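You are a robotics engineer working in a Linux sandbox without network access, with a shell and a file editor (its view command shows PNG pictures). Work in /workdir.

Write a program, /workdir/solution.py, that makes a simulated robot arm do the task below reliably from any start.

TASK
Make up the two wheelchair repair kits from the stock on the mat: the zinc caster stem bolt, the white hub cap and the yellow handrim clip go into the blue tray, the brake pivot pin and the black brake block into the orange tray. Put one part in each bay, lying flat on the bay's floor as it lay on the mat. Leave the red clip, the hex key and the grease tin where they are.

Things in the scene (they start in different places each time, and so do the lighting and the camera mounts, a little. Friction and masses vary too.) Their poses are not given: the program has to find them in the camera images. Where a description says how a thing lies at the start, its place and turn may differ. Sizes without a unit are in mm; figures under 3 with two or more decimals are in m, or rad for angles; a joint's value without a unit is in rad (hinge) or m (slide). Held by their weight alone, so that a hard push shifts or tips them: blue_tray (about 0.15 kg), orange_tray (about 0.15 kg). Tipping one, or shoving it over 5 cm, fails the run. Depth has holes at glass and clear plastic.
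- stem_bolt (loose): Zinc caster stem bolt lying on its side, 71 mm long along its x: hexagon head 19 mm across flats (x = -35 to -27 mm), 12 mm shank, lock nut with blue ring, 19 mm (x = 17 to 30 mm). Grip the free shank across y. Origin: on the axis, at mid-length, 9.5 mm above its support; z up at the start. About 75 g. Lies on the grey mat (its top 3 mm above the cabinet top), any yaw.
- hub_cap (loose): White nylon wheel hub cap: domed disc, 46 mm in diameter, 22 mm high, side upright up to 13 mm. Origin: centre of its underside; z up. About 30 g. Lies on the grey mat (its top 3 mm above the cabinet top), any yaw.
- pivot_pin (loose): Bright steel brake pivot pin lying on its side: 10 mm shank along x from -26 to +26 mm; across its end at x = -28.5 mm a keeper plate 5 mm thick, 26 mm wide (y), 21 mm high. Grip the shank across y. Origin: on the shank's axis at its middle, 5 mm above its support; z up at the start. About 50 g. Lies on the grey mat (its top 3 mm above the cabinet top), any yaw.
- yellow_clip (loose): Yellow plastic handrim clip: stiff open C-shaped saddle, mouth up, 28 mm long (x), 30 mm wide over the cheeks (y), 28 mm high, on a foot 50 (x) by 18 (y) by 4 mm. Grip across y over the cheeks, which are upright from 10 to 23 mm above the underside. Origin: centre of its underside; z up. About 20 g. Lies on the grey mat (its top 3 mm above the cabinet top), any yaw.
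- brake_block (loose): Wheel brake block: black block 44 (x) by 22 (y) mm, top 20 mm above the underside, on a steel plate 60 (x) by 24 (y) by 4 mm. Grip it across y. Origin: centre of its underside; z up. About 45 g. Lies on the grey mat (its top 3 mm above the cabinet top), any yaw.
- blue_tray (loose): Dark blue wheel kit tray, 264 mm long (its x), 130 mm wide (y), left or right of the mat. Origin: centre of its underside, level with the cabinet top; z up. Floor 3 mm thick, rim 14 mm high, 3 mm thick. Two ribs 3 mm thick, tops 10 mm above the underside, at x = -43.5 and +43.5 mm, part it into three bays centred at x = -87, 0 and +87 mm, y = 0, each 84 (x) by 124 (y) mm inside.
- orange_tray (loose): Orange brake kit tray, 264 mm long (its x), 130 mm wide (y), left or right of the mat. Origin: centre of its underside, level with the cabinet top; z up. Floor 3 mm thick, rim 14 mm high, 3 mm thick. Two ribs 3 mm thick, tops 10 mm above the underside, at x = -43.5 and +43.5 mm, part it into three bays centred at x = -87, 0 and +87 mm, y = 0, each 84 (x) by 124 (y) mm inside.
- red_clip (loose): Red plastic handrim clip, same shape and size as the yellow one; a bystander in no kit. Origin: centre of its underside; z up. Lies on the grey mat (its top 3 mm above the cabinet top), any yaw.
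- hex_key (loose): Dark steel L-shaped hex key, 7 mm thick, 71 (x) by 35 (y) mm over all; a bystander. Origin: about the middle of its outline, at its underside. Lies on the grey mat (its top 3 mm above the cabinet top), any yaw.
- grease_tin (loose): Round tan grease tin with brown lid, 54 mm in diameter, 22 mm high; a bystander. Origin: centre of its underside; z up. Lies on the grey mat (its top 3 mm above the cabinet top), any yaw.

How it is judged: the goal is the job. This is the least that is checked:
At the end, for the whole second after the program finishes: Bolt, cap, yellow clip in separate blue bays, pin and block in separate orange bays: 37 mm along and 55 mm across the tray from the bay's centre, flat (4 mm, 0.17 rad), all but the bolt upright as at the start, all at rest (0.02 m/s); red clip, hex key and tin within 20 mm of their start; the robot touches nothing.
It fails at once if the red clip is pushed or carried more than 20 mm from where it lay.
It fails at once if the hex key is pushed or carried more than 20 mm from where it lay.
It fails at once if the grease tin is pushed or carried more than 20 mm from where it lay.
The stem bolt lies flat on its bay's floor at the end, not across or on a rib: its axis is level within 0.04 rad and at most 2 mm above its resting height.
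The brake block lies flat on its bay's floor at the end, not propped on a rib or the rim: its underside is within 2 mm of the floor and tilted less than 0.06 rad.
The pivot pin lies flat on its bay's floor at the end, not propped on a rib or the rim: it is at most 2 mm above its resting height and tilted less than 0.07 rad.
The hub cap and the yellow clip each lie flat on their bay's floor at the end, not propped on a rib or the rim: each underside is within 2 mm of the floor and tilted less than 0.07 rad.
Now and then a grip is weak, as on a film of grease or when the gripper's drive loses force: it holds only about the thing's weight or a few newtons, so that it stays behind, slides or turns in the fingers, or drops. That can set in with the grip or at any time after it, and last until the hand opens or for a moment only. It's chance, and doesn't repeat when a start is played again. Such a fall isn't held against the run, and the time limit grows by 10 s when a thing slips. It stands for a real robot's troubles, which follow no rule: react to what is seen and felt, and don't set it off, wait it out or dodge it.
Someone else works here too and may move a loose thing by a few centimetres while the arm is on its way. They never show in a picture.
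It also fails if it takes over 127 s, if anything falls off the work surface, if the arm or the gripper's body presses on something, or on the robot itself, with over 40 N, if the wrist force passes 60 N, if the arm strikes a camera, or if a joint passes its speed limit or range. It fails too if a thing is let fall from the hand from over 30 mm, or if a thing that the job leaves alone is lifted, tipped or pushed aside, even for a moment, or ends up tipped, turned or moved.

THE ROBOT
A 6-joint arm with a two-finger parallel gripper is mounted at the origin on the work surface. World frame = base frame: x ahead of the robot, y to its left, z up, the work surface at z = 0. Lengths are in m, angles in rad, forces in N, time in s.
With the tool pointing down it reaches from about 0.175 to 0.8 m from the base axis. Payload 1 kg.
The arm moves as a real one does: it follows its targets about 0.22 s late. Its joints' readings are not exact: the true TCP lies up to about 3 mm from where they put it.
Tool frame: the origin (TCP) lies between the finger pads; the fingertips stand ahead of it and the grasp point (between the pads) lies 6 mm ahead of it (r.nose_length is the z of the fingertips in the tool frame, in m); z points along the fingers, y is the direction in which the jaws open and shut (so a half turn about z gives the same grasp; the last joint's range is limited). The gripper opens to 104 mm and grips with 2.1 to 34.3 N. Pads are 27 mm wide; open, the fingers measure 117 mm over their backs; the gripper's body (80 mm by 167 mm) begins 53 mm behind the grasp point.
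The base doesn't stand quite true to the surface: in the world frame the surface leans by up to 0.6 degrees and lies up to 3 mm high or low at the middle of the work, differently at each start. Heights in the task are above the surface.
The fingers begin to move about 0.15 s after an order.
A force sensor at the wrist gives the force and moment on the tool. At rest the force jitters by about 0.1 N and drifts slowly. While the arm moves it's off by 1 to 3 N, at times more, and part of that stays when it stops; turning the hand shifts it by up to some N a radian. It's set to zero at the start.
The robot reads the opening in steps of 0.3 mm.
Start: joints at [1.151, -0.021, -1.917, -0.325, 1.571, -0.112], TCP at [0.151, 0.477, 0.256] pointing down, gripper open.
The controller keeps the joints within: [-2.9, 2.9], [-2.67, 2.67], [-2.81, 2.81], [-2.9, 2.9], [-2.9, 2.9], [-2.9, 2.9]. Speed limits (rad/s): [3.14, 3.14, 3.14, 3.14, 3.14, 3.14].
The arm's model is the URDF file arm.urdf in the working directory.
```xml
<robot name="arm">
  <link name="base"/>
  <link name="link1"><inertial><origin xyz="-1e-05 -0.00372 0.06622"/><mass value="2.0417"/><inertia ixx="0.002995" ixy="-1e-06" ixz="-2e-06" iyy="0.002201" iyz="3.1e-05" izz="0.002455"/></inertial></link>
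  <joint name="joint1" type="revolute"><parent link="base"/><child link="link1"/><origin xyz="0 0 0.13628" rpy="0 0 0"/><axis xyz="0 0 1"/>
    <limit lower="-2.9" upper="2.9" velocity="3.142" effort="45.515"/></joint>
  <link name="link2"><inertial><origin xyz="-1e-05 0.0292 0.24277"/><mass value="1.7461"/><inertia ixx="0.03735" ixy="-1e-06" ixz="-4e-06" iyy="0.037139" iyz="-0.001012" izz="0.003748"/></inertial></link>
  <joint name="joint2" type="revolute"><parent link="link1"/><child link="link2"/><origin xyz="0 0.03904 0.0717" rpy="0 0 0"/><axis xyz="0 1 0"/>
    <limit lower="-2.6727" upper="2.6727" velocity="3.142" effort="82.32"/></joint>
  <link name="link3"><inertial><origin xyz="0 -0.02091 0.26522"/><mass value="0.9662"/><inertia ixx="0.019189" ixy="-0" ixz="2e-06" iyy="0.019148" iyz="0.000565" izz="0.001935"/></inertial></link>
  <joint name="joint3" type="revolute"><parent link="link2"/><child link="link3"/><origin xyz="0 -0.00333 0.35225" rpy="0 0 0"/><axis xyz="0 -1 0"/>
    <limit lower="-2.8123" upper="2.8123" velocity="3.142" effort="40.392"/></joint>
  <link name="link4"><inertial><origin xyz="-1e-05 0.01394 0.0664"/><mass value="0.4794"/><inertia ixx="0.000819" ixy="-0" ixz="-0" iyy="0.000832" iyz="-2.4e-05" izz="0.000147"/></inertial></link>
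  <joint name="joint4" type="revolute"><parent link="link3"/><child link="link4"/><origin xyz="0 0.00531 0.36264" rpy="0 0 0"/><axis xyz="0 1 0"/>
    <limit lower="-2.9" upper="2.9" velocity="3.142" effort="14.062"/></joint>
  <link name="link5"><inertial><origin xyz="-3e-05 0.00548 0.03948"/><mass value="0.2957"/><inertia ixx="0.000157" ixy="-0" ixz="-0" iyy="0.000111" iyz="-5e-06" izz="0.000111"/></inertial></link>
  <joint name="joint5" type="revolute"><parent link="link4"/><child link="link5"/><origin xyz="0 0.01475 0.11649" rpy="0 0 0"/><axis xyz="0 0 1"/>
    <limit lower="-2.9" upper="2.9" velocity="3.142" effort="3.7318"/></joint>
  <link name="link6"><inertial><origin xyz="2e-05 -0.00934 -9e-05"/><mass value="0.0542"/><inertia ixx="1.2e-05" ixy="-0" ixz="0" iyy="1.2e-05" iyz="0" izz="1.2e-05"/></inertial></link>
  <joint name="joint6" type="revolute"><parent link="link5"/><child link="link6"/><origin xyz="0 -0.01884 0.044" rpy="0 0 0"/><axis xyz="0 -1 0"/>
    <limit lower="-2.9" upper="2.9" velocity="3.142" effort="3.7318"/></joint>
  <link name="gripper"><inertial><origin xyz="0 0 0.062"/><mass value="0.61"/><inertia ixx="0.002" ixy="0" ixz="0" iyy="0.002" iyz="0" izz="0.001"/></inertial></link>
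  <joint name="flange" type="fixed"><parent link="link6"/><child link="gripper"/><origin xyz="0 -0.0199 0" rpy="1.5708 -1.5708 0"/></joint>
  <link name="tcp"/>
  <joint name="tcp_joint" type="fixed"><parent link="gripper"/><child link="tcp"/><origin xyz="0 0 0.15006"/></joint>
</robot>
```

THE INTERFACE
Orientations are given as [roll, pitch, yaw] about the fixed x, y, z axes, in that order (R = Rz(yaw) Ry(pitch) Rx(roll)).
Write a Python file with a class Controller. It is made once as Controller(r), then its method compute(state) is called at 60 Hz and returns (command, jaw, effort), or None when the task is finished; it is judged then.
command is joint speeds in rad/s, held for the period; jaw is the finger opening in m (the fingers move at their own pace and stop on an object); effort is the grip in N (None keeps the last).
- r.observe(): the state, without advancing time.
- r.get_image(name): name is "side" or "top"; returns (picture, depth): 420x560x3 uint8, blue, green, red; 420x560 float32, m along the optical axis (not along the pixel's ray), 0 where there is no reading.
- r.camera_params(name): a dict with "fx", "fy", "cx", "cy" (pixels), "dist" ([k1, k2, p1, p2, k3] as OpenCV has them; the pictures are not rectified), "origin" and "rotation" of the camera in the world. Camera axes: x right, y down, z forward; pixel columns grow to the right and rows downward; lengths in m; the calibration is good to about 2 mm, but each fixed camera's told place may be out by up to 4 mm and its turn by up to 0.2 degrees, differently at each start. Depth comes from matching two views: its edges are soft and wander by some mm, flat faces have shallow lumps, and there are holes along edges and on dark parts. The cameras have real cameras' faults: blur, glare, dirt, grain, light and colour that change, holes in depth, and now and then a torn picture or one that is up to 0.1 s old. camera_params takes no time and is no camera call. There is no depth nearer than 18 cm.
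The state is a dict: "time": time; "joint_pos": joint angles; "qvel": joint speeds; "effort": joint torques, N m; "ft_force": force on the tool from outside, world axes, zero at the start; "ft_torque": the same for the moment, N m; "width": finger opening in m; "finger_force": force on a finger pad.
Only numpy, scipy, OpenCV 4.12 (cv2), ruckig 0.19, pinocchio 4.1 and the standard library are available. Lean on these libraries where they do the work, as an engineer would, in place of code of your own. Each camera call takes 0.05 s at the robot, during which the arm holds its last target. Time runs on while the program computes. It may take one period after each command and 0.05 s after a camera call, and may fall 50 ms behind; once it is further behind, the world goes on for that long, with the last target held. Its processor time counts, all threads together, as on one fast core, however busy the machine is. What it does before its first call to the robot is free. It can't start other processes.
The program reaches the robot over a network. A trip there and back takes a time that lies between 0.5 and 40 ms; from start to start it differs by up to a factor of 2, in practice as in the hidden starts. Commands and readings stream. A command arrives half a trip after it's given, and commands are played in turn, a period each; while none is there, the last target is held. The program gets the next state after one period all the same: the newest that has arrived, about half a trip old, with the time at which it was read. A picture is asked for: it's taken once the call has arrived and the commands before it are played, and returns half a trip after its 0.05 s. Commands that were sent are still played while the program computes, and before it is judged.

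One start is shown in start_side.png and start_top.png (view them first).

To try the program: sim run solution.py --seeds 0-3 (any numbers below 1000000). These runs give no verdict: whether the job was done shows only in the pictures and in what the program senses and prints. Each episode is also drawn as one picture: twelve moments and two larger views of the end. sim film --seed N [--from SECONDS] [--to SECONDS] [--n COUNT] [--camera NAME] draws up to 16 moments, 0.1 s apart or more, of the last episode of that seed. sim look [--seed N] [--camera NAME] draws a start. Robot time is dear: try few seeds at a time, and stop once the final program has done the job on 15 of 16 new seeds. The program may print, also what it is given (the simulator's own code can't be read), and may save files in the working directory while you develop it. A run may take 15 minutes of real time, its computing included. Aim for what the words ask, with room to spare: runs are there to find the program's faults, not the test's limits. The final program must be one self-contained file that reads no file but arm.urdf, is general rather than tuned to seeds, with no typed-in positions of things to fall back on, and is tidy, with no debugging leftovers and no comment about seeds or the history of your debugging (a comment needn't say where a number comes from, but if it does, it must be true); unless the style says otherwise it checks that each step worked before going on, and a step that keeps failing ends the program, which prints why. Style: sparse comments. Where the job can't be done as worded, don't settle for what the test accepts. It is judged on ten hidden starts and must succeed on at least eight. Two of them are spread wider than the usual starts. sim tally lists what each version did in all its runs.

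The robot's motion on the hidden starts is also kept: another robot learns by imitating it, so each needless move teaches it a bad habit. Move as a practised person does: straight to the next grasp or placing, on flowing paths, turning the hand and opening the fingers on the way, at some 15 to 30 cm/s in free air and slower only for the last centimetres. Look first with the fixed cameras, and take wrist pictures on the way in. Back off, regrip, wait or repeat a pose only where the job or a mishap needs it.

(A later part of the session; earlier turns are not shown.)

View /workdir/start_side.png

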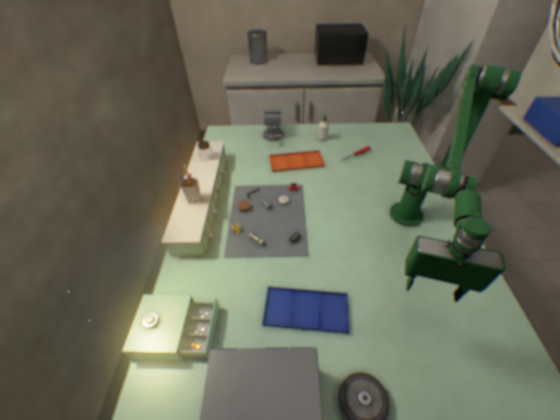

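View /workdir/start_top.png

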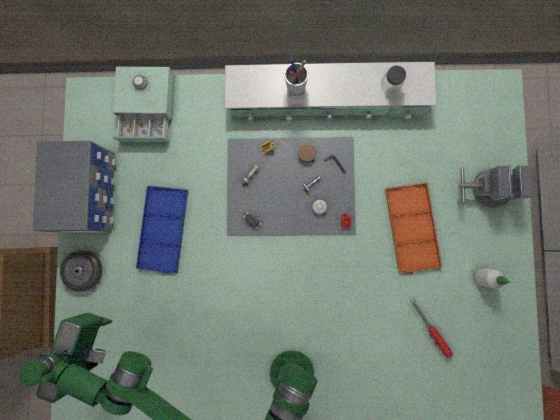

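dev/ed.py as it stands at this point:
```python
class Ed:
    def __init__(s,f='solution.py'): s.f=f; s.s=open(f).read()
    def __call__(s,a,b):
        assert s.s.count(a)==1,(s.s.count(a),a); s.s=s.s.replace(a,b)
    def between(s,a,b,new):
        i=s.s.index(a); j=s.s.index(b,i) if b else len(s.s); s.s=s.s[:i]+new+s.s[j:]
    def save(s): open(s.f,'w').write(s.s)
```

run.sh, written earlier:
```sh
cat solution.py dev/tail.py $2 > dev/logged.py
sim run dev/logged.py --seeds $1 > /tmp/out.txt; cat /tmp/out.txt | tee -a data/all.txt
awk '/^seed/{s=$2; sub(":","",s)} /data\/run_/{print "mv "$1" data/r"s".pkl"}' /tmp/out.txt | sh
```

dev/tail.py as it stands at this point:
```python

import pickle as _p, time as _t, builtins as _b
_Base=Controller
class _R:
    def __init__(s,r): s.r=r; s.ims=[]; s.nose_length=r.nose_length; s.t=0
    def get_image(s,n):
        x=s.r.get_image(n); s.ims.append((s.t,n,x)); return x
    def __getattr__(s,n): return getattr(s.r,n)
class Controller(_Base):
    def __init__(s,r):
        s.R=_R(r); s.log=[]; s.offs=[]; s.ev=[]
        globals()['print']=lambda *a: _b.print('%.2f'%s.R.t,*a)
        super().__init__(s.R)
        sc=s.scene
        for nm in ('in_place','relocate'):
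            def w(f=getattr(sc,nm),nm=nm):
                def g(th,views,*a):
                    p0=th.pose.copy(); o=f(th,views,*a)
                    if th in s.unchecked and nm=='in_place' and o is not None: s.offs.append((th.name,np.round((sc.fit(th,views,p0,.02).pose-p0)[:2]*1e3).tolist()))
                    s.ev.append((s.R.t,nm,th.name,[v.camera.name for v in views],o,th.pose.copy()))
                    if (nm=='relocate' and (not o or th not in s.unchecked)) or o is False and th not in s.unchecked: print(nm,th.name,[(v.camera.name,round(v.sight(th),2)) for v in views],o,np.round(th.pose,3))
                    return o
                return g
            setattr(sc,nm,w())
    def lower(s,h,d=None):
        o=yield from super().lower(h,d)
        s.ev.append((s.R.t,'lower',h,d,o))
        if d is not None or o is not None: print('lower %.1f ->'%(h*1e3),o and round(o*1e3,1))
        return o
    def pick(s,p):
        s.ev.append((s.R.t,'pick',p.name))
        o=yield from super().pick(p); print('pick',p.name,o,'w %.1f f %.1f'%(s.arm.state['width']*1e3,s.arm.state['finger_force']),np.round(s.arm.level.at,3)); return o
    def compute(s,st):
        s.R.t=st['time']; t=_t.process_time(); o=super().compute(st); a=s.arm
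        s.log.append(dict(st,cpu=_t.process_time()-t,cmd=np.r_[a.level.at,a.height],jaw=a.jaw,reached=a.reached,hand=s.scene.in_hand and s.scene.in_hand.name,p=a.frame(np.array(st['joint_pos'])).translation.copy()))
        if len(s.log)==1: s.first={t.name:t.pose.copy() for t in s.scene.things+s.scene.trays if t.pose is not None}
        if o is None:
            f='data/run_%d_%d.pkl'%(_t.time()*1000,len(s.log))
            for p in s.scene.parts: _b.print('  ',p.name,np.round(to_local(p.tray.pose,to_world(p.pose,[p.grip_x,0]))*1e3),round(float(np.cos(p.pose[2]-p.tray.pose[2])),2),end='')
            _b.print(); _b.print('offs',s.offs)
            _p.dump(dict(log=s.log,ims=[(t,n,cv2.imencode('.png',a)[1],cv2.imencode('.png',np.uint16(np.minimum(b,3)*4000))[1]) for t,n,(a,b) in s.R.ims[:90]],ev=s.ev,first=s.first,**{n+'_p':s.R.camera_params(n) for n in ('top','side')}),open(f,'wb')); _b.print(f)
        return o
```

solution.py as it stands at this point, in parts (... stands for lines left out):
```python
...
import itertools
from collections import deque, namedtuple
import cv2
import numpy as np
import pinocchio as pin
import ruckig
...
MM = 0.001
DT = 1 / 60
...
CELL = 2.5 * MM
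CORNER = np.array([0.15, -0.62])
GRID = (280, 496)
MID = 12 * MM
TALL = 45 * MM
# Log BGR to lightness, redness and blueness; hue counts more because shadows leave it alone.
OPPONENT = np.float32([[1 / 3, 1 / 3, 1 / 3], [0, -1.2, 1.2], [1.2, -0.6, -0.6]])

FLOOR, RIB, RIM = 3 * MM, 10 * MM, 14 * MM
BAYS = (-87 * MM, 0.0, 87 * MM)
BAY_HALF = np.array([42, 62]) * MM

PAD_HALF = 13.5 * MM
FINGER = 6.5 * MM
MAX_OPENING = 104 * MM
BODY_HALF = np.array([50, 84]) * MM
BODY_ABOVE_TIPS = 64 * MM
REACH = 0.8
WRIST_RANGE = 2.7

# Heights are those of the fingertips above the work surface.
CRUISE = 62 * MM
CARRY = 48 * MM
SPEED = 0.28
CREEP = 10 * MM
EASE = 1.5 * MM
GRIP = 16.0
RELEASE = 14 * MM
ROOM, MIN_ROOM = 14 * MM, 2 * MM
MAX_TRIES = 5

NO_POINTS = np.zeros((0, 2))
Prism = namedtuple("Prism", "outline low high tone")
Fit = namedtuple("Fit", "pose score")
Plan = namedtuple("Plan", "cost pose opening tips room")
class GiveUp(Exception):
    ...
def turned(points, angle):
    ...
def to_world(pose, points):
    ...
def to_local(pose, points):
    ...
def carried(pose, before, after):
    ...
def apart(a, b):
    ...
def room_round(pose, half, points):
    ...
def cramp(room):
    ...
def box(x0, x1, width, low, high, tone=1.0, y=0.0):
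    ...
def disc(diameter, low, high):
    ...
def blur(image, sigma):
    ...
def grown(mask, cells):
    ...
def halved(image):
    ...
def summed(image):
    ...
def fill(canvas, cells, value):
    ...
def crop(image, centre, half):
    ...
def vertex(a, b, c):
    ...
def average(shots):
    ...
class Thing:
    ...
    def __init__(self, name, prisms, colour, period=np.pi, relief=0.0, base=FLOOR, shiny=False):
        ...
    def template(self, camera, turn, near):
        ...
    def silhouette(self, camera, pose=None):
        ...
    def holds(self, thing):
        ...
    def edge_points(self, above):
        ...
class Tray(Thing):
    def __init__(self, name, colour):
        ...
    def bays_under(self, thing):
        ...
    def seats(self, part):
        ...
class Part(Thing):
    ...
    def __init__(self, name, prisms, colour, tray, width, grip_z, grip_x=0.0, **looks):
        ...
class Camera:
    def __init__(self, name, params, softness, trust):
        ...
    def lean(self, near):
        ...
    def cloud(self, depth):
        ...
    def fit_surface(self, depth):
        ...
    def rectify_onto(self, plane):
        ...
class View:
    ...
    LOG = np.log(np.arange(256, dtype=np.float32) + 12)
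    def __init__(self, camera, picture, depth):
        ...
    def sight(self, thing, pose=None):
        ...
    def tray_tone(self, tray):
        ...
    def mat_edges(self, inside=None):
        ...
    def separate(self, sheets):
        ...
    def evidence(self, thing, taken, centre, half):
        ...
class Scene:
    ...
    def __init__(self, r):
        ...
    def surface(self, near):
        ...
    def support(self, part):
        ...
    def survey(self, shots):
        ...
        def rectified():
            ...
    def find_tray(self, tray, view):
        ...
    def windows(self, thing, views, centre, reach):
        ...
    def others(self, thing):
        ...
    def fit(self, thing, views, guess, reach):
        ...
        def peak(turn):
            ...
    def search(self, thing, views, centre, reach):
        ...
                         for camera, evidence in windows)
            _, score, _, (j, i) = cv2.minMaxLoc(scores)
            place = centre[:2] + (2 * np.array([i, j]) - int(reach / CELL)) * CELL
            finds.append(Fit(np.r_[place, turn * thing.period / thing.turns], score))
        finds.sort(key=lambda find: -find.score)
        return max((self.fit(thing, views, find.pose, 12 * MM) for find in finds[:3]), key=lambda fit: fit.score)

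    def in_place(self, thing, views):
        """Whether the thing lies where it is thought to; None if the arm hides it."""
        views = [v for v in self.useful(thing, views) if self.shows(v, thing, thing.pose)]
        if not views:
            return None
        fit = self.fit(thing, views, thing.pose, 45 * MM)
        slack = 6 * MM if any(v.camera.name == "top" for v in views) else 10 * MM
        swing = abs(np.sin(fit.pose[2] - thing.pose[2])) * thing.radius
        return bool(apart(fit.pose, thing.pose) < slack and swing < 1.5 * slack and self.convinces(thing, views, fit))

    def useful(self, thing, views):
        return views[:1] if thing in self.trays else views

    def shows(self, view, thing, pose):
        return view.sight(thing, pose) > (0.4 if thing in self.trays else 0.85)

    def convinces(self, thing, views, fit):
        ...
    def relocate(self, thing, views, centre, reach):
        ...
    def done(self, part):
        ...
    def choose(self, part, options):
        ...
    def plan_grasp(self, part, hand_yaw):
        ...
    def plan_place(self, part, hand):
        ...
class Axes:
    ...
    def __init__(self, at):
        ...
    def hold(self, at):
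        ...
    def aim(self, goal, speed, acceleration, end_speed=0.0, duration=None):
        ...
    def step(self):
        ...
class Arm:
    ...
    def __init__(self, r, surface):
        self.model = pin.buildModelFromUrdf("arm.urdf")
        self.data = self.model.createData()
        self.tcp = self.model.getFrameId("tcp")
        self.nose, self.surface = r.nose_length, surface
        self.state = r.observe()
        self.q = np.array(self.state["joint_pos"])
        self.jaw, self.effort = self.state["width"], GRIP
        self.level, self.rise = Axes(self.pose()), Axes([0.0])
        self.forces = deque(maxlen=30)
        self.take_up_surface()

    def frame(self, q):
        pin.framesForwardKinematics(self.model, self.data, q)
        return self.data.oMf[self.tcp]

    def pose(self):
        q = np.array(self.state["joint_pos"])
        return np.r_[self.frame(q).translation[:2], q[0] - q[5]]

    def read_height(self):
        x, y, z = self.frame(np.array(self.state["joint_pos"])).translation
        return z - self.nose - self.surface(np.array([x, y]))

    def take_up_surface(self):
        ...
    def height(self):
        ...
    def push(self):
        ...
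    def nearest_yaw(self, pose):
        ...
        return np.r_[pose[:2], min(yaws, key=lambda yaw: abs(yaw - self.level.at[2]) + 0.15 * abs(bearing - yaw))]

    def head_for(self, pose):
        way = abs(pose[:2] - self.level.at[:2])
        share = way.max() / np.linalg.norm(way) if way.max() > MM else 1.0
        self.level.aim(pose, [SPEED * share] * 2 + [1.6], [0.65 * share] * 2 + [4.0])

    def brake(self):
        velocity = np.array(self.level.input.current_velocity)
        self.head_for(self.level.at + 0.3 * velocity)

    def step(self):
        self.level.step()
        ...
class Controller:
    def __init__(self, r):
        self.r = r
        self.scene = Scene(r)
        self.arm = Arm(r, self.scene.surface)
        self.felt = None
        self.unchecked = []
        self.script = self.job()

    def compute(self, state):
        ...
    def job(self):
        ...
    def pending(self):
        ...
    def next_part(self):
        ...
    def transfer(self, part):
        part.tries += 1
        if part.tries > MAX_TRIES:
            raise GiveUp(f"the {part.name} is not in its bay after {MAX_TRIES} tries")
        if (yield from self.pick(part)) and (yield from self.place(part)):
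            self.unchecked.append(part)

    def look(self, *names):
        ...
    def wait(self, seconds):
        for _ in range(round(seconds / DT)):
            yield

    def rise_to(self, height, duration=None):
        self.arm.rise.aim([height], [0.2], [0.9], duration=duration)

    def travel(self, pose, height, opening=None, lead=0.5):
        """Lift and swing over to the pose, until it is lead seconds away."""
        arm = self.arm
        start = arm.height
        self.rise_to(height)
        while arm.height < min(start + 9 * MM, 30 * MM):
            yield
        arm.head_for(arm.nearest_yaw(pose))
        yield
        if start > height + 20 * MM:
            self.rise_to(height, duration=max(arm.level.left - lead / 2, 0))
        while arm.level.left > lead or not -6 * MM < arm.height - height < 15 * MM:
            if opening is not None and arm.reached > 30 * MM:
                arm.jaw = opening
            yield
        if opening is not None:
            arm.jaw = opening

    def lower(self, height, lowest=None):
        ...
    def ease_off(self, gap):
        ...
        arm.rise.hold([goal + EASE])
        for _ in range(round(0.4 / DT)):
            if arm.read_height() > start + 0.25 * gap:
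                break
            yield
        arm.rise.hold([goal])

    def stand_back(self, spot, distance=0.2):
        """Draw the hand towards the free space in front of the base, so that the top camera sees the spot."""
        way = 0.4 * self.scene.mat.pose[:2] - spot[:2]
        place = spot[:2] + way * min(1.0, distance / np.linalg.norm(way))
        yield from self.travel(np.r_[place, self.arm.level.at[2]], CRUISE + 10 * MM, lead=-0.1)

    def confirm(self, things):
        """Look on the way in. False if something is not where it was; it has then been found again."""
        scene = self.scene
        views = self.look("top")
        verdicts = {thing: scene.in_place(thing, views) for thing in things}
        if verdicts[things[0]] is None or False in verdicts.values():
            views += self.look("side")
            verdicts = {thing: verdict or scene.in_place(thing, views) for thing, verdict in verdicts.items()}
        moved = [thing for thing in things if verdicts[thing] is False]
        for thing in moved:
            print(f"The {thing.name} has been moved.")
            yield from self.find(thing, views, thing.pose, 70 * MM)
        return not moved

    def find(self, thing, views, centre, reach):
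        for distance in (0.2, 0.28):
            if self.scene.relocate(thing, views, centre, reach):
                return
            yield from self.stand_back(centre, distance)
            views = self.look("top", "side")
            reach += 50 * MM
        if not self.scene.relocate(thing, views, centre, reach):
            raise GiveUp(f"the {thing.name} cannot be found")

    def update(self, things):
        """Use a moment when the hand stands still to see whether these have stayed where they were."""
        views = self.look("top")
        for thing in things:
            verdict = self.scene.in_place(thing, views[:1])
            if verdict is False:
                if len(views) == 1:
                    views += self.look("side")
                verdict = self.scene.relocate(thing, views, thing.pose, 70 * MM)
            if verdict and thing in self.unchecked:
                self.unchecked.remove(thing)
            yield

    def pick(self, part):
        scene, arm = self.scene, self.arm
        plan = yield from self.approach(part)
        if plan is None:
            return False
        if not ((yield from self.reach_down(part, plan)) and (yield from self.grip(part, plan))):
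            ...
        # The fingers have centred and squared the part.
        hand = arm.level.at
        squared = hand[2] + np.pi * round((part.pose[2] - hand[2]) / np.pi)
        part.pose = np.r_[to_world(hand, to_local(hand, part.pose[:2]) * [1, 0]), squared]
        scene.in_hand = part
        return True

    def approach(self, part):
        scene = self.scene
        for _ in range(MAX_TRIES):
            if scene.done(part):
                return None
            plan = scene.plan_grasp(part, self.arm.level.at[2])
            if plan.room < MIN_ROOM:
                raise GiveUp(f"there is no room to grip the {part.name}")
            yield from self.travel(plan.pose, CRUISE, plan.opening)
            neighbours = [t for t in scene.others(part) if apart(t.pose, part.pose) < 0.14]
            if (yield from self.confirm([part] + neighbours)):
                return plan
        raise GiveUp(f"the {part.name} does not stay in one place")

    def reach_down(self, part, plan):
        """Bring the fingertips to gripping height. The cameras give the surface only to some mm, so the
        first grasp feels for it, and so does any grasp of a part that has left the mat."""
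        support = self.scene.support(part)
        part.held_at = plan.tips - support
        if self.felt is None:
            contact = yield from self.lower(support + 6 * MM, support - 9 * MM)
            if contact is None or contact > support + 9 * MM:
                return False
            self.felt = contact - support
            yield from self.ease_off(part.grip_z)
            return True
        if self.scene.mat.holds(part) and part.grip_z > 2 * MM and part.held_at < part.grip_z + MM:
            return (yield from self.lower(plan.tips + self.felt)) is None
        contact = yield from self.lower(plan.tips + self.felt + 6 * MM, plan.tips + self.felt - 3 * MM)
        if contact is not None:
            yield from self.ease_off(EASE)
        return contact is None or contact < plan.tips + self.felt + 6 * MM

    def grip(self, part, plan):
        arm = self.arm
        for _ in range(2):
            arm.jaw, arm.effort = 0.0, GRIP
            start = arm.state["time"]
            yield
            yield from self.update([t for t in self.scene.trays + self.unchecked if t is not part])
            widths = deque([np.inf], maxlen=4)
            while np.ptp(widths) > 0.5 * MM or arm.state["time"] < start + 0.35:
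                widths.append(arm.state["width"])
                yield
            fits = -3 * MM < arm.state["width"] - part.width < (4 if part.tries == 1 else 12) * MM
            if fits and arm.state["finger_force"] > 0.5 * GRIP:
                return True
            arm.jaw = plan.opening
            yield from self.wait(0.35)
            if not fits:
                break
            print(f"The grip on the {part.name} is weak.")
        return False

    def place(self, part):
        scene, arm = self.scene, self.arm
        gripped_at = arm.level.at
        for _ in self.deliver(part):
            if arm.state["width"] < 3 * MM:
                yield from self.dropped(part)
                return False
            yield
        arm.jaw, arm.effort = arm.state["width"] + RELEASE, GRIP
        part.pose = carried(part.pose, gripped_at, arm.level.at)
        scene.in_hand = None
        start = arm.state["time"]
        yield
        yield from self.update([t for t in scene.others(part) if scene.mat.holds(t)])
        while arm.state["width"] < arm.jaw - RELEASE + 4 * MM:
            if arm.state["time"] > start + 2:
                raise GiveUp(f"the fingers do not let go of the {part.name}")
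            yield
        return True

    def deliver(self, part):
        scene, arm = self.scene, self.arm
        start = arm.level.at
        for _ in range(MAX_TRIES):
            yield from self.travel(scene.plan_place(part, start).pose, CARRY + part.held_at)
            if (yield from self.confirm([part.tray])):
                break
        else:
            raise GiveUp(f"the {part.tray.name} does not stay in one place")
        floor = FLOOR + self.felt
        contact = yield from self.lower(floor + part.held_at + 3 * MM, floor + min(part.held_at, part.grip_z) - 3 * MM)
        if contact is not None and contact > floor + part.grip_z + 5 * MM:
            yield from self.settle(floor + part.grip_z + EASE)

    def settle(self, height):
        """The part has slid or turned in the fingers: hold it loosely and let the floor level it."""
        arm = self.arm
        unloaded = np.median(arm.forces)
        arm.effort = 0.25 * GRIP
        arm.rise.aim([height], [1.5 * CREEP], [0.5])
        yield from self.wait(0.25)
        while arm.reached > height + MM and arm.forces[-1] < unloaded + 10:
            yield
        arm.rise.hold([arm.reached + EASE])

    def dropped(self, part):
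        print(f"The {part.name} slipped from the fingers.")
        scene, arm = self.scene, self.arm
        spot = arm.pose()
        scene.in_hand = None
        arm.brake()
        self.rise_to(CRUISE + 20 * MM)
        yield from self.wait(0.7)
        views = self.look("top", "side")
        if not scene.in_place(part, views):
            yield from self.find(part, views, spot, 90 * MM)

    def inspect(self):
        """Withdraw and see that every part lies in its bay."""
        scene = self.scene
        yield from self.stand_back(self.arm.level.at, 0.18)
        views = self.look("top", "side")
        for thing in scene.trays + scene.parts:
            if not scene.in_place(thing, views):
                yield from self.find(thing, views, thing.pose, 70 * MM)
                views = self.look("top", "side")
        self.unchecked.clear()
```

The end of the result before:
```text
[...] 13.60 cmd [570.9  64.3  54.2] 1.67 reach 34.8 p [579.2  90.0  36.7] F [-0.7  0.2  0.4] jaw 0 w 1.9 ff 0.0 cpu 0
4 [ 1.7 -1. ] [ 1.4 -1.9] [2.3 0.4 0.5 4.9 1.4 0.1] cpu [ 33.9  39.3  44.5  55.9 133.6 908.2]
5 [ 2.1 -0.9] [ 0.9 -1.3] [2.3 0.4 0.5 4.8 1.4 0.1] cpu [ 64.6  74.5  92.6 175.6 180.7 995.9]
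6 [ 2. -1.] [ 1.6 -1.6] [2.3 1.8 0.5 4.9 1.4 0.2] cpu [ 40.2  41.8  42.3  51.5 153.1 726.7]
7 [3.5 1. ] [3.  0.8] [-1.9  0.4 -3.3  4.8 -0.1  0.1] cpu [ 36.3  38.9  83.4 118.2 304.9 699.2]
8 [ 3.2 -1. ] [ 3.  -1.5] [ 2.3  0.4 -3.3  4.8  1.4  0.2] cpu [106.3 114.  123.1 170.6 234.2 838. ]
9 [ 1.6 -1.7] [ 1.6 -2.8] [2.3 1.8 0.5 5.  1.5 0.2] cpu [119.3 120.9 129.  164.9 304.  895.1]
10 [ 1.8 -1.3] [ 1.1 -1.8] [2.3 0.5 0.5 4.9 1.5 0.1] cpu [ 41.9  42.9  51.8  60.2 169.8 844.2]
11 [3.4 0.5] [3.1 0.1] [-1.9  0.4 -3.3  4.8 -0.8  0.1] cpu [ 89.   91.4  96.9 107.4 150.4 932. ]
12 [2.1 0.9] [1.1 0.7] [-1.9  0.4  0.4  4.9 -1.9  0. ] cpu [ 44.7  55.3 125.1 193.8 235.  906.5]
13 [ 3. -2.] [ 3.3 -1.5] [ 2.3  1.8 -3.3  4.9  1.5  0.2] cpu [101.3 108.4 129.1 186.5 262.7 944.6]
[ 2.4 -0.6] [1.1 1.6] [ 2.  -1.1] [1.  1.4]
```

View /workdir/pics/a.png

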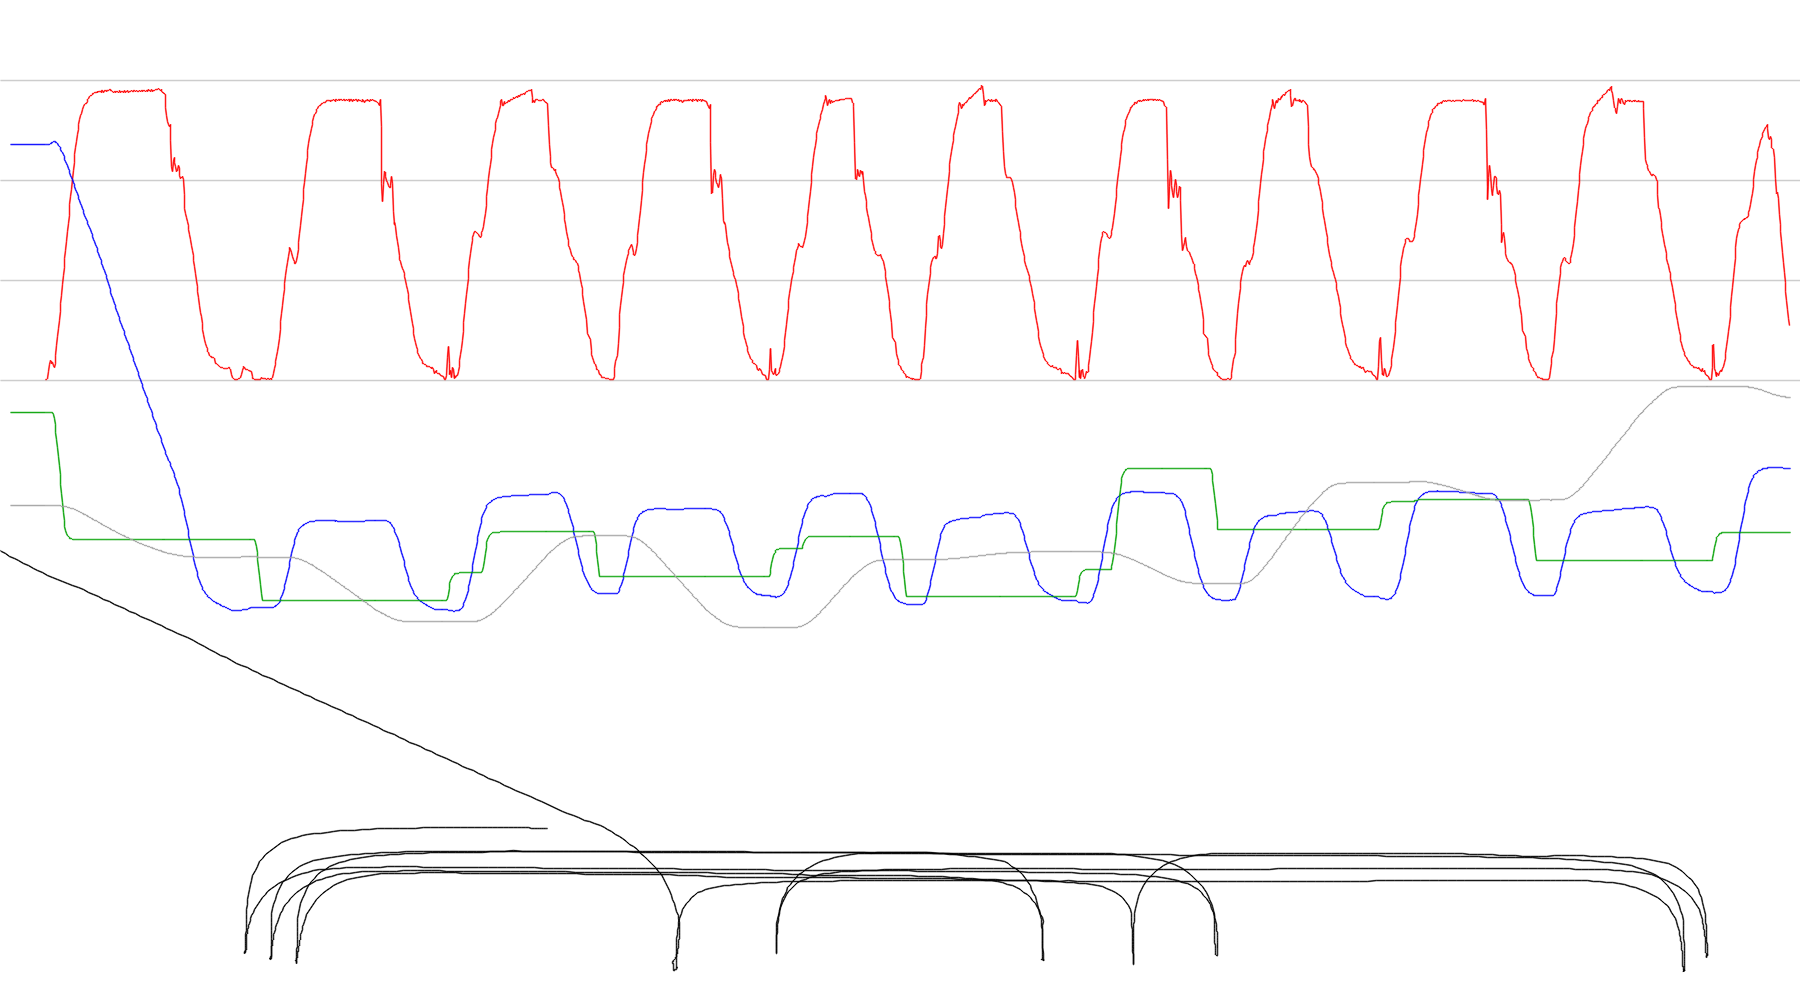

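```bash
cd /workdir; python3 - <<'E'
import sys; sys.path.insert(0,'dev')
from ed import Ed
rep=Ed()
rep("PAD_HALF =","START = np.array([1.151, -0.021, -1.917, -0.325, 1.571, -0.112])\nPAD_HALF =")
rep('''        self.q = np.array(self.state["joint_pos"])
''','''        # Speeds add to the controller's own target, from which the readings sag by some mrad.
        read = np.array(self.state["joint_pos"])
        self.q = np.where(abs(read - START) < 0.01, START, read)
''')
rep("Axes(self.pose()), Axes","Axes(self.pose(self.q)), Axes")
rep('''    def pose(self):
        q = np.array(self.state["joint_pos"])
''','''    def pose(self, q):
''')
rep("spot = arm.pose()",'spot = arm.pose(np.array(arm.state["joint_pos"]))')
rep.between("    def stand_back","    def confirm",'''    def stand_back(self, spot, distance=0.2):
        """Draw the hand aside, inwards from a tray or back from the mat, so that the top camera sees the spot."""
        if abs(spot[1]) > distance:
            way = np.array([0, -np.sign(spot[1]) * distance])
        else:
            way = -spot[:2] * min(distance / np.linalg.norm(spot[:2]), 0.55)
        yield from self.travel(np.r_[spot[:2] + way, self.arm.level.at[2]], CRUISE + 10 * MM, lead=0.0)

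''')
rep('''        for distance in (0.2, 0.28):''','''        for distance in (0.2, 0.27):''')
rep.between("    def update(self","    def pick",'''    def update(self, things):
        """Use a moment when the hand stands still to see whether these have stayed where they were."""
        views = self.look("top")
        for thing in things:
            verdict = self.scene.in_place(thing, views[:1], fresh=thing in self.unchecked)
            if verdict is False:
                if len(views) == 1:
                    views += self.look("side")
                verdict = self.scene.relocate(thing, views, thing.pose, 70 * MM)
            if verdict:
                self.unchecked.discard(thing)
            yield

''')
rep("self.unchecked = []","self.unchecked = set()")
rep("self.unchecked.append(part)","self.unchecked.add(part)")
rep.between("    def in_place(self","    def useful",'''    def in_place(self, thing, views, fresh=False):
        """Whether the thing lies where it is thought to; None if the arm hides it.
        A fresh one has just been put down, so its pose is known only roughly and is taken from the picture."""
        views = [v for v in self.useful(thing, views) if self.shows(v, thing, thing.pose)]
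        if not views:
            return None
        fit = self.fit(thing, views, thing.pose, 45 * MM)
        slack = (12 if fresh else 6 if views[0].camera.name == "top" else 10) * MM
        swing = abs(np.sin(fit.pose[2] - thing.pose[2])) * thing.radius * (thing.period > 0)
        if apart(fit.pose, thing.pose) > slack or swing > 1.5 * slack or not self.convinces(thing, views, fit):
            return False
        if fresh:
            thing.pose = fit.pose
        return True

''')
rep.between("    def approach(self","    def reach_down",'''    def approach(self, part):
        """Travel to above the part and make sure of it; the plan for the grasp, if one is still needed."""
        scene, arm = self.scene, self.arm
        aimed = None
        for _ in range(MAX_TRIES):
            if scene.done(part):
                return None
            plan = scene.plan_grasp(part, arm.level.at[2] if aimed is None else aimed[2])
            if plan.room < MIN_ROOM:
                raise GiveUp(f"there is no room to grip the {part.name}")
            if aimed is not None and np.allclose(plan.pose, aimed) and arm.heads_for(aimed):
                arm.jaw = plan.opening
                return plan
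            aimed = plan.pose
            yield from self.travel(aimed, CRUISE, plan.opening)
            neighbours = [t for t in scene.others(part) if apart(t.pose, part.pose) < 0.14]
            if (yield from self.confirm([part] + neighbours)):
                return plan
        raise GiveUp(f"the {part.name} does not stay in one place")

''')
rep('''    def brake(self):''','''    def heads_for(self, pose):
        return apart(np.array(self.level.input.target_position), pose) < MM

    def brake(self):''')
rep.between("    def grip(self","    def deliver",'''    def grip(self, part, plan):
        """Close on the part and start to lift it, gripping anew if the hold is felt to be weak."""
        arm = self.arm
        height = arm.height
        for _ in range(3):
            arm.jaw = 0.0
            start = arm.state["time"]
            yield
            yield from self.update(self.scene.trays + [p for p in self.scene.parts if p in self.unchecked])
            widths = deque([arm.state["width"], MAX_OPENING], maxlen=4)
            while np.ptp(widths) > 0.5 * MM or arm.state["time"] < start + 0.35:
                widths.append(arm.state["width"])
                yield
            if not -3 * MM < arm.state["width"] - part.width < (4 if part.tries == 1 else 12) * MM:
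                break
            self.rise_to(CARRY + part.held_at)
            while arm.state["finger_force"] > WEAK and arm.height < height + 12 * MM:
                yield
            if arm.state["finger_force"] > WEAK:
                return True
            print(f"The grip on the {part.name} is weak.")
            arm.rise.hold([min(arm.height, arm.reached + 3 * MM)])
            arm.jaw = plan.opening
            yield from self.wait(0.3)
            if (yield from self.lower(height)) is not None:
                break
        arm.jaw = plan.opening
        yield from self.wait(0.3)
        return False

    def place(self, part):
        scene, arm = self.scene, self.arm
        gripped_at = arm.level.at
        for _ in self.deliver(part):
            if arm.state["width"] < 3 * MM:
                yield from self.dropped(part)
                return False
            yield
        arm.jaw, arm.effort = arm.state["width"] + RELEASE, GRIP
        part.pose = carried(part.pose, gripped_at, arm.level.at)
        scene.in_hand = None
        start = arm.state["time"]
        yield
        yield from self.update([t for t in scene.others(part) if scene.mat.holds(t)])
        while arm.state["width"] < arm.jaw - RELEASE + 4 * MM:
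            if arm.state["time"] > start + 2:
                raise GiveUp(f"the fingers do not let go of the {part.name}")
            yield
        return True

''')
rep("GRIP = 16.0\n","GRIP, WEAK = 16.0, 6.0\n")
rep('''        if contact is not None and contact > floor + part.grip_z + 5 * MM:
            yield from self.settle(floor + part.grip_z + EASE)
''','''        if contact is None:
            return
        if contact > floor + part.grip_z + 5 * MM:
            yield from self.settle(floor + part.grip_z + EASE)
        elif contact < floor + 2 * MM:
            # Fingertips that touch the floor would drag the tray as they open.
            yield from self.ease_off(EASE)
''')
rep("arm.effort = 0.25 * GRIP","arm.effort = WEAK")
rep('''    def travel(self, pose, height, opening=None, lead=0.5):
        """Lift and swing over to the pose, until it is lead seconds away."""
        arm = self.arm
        start = arm.height
        self.rise_to(height)
        while arm.height < min(start + 9 * MM, 30 * MM):
            yield
''','''    def travel(self, pose, height, opening=None, lead=0.5):
        """Lift and swing over to the pose, until it is lead seconds away."""
        arm = self.arm
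        start = arm.reached
        self.rise_to(height)
        while arm.height < min(start + 9 * MM, 30 * MM):
            yield
''')
rep('''        if not scene.in_place(part, views):
''','''        if apart(spot, part.pose) > 20 * MM or not scene.in_place(part, views):
''')
rep.between("    def inspect",None,'''    def inspect(self):
        """Withdraw and see that every part lies in its bay."""
        scene = self.scene
        yield from self.stand_back(self.arm.level.at)
        views = self.look("top", "side")
        for thing in scene.trays + scene.parts:
            fresh = thing in self.unchecked
            verdict = scene.in_place(thing, views, fresh)
            if verdict is False or verdict is None and fresh:
                yield from self.find(thing, views, thing.pose, 70 * MM)
                views = self.look("top", "side")
            self.unchecked.discard(thing)
''')
rep('''        part.tries += 1
''','''        part.tries += 1
        self.unchecked.discard(part)
''')
rep.save()
t=Ed('dev/tail.py')
t("def g(th,views,*a):","def g(th,views,*a,**k):"); t("o=f(th,views,*a)","o=f(th,views,*a,**k)")
t.save()
E
cat > dev/drop.py <<'E'

_Logged=Controller
class Controller(_Logged):
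    def __init__(s,r):
        super().__init__(r); s.rng=np.random.default_rng(); s.did=set(); s.at=None; s.until=-1
    def compute(s,st):
        o=super().compute(st); p=s.scene.in_hand
        if o is None: return o
        if p is not None and p.name not in s.did:
            if s.at is None: s.at=s.rng.uniform(.06,.3) if s.rng.random()<.5 else None; s.near=s.rng.uniform(.05,.16); s.at=s.at or 9
            a=s.arm
            if apart(a.level.at,p.pose)>s.at or a.level.left>0 and apart(a.level.at,p.pose)>.05 and apart(a.level.at,np.array(a.level.input.target_position))<s.near-.06:
                s.did.add(p.name); s.at=None; s.until=st['time']+.15; s.w=st['width']+.008; print('INJECT',p.name,np.round(a.level.at,3))
        return (o[0],s.w,o[2]) if st['time']<s.until else o
E
sh dev/run.sh 14-15 dev/drop.py | grep -v "lower"
```

```text
seed 14: ran (59.12 s, 1.42 s of it while the program computed)
  peaks (forces smoothed over 0.04 s; joint_speed as a share of its limit): {'wrist_N': 10.22, 'joint_speed': 0.39}
  printed:
    6.12 pick pivot pin True w 9.6 f 16.0 [ 0.661 -0.12  -0.194]
    6.70 INJECT pivot pin [ 0.651 -0.033 -0.442]
    7.13 The pivot pin slipped from the fingers.
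    7.83 relocate pivot pin [('top', 1.0), ('side', 0.0)] True [ 0.661 -0.02   5.771]
    10.09 pick brake block True w 21.9 f 16.0 [ 0.577  0.005 -2.034]
    11.09 INJECT brake block [ 0.541  0.206 -1.686]
    11.57 The brake block slipped from the fingers.
    12.28 relocate brake block [('top', 1.0), ('side', 0.0)] True [0.533 0.228 1.09 ]
    14.77 pick stem bolt True w 11.5 f 16.0 [ 0.563  0.126 -2.22 ]
    15.67 INJECT stem bolt [ 0.577 -0.05  -1.897]
    16.10 The stem bolt slipped from the fingers.
    16.80 relocate stem bolt [('top', 1.0), ('side', 1.0)] True [ 0.595 -0.053  1.251]
    19.21 pick stem bolt True w 11.5 f 16.0 [ 0.593 -0.058 -1.891]
    24.18 pick hub cap True w 44.9 f 16.0 [ 0.577 -0.122 -1.422]
    25.29 INJECT hub cap [ 0.516 -0.307 -2.643]
    25.93 The hub cap slipped from the fingers.
    26.62 relocate hub cap [('top', 1.0), ('side', 1.0)] False [ 0.577 -0.122 -1.422]
    28.03 relocate hub cap [('top', 1.0), ('side', 0.0)] True [ 0.52  -0.314  0.   ]
    29.91 The grip on the yellow clip is weak.
    30.59 The grip on the yellow clip is weak.
    31.29 The grip on the yellow clip is weak.
    31.94 The yellow clip was not where the fingers met it.
    33.46 relocate yellow clip [('top', 1.0), ('side', 1.0)] True [ 0.476 -0.128  1.127]
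    33.46 pick yellow clip False w 60.0 f 0.0 [ 0.283 -0.077 -2.056]
    35.65 The grip on the yellow clip is weak.
    36.33 The grip on the yellow clip is weak.
    37.02 The grip on the yellow clip is weak.
    37.63 The yellow clip was not where the fingers met it.
    39.15 relocate yellow clip [('top', 1.0), ('side', 1.0)] True [ 0.476 -0.129  1.14 ]
    39.15 pick yellow clip False w 60.0 f 0.0 [ 0.283 -0.076 -2.015]
    41.29 The grip on the yellow clip is weak.
    41.98 The grip on the yellow clip is weak.
    42.66 The grip on the yellow clip is weak.
    43.27 The yellow clip was not where the fingers met it.
    44.79 relocate yellow clip [('top', 1.0), ('side', 1.0)] True [ 0.476 -0.129  1.178]
    44.79 pick yellow clip False w 60.0 f 0.0 [ 0.283 -0.076 -2.001]
    46.98 The grip on the yellow clip is weak.
    47.67 The grip on the yellow clip is weak.
    48.35 The grip on the yellow clip is weak.
    48.97 The yellow clip was not where the fingers met it.
    50.48 relocate yellow clip [('top', 1.0), ('side', 1.0)] True [ 0.476 -0.129  1.188]
    50.48 pick yellow clip False w 60.0 f 0.0 [ 0.283 -0.076 -1.964]
    52.62 The grip on the yellow clip is weak.
    53.31 The grip on the yellow clip is weak.
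    53.99 The grip on the yellow clip is weak.
    54.61 The yellow clip was not where the fingers met it.
    56.12 relocate yellow clip [('top', 1.0), ('side', 1.0)] True [ 0.477 -0.129  1.207]
    56.12 pick yellow clip False w 60.0 f 0.0 [ 0.283 -0.077 -1.953]
    56.12 Stopped: the yellow clip is not in its bay after 5 tries.
       pivot pin [ 107. -353.] 0.83   brake block [  4. -97.] 0.54   stem bolt [91. -0.] -0.01   hub cap [9. 5.] 0.99   yellow clip [ -5. 195.] 0.49
    offs [('stem bolt', [4.0, 0.0])]
    data/run_1799223312434_3188.pkl
seed 15: stopped at 16.04 s: the program stopped with an error, or used up its computing time (16.04 s, 0.3 s of it while the program computed)
  peaks (forces smoothed over 0.04 s; joint_speed as a share of its limit): {'wrist_N': 4.98, 'joint_speed': 0.45}
  printed:
    Traceback (most recent call last):
      File "/workdir/dev/logged.py", line 1046, in compute
        o=super().compute(st); p=s.scene.in_hand
      File "/workdir/dev/logged.py", line 1031, in compute
        s.R.t=st['time']; t=_t.process_time(); o=super().compute(st); a=s.arm
                                                 ~~~~~~~~~~~~~~~^^^^
      File "/workdir/dev/logged.py", line 700, in compute
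        return self.arm.step()
               ~~~~~~~~~~~~~^^
      File "/workdir/dev/logged.py", line 664, in step
        self.level.step()
        ~~~~~~~~~~~~~~~^^
      File "/workdir/dev/logged.py", line 597, in step
        self.generator.update(self.input, self.output)
        ~~~~~~~~~~~~~~~~~~~~~^^^^^^^^^^^^^^^^^^^^^^^^^
    ruckig.RuckigError: 
    [ruckig] error in step 2 in dof: 2 for t sync: 0.000000 input: 
    inp.synchronization = Synchronization.Phase
    inp.current_position = [0.4376726012211295, -0.2921650863019749, -1.633312599300756]
    inp.current_velocity = [4.163336342344337e-17, -4.163336342344337e-17, 9.992007221626409e-16]
    inp.current_acceleration = [0, 0, 0]
    inp.target_position = [0.4376726012211295, -0.2921650863019749, -1.633312599300756]
    inp.target_velocity = [0, 0, 0]
    inp.target_acceleration = [0, 0, 0]
    inp.max_velocity = [0.28, 0.28, 1.6]
    inp.max_acceleration = [0.65, 0.65, 4]
    inp.max_jerk = [4.55, 4.55, 28]
    inp.max_position = [inf, inf, inf]
    inp.min_position = [-inf, -inf, -inf]
    
    6.08 pick pivot pin True w 9.6 f 16.0 [ 0.621 -0.128  2.066]
    6.81 INJECT pivot pin [ 0.557 -0.241  1.696]
    7.22 The pivot pin slipped from the fingers.
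    7.92 relocate pivot pin [('top', 1.0), ('side', 1.0)] True [ 0.538 -0.265  4.834]
    9.90 in_place brake block [('top', 0.07), ('side', 1.0)] False [ 0.469  0.185 -0.007]
    9.90 The brake block has been moved.
    9.90 relocate brake block [('top', 0.07), ('side', 1.0)] False [ 0.469  0.185 -0.007]
    11.23 relocate brake block [('top', 1.0), ('side', 1.0)] True [0.469 0.185 0.01 ]
    13.62 pick brake block True w 21.9 f 16.0 [0.469 0.185 0.01 ]
    15.56 INJECT brake block [ 0.442 -0.26  -1.46 ]
    16.04 The brake block slipped from the fingers.
seed 14 drawn, picture: /workdir/pics/film_35_14.png
seed 15 drawn, picture: /workdir/pics/film_35_15.png
2 run
```

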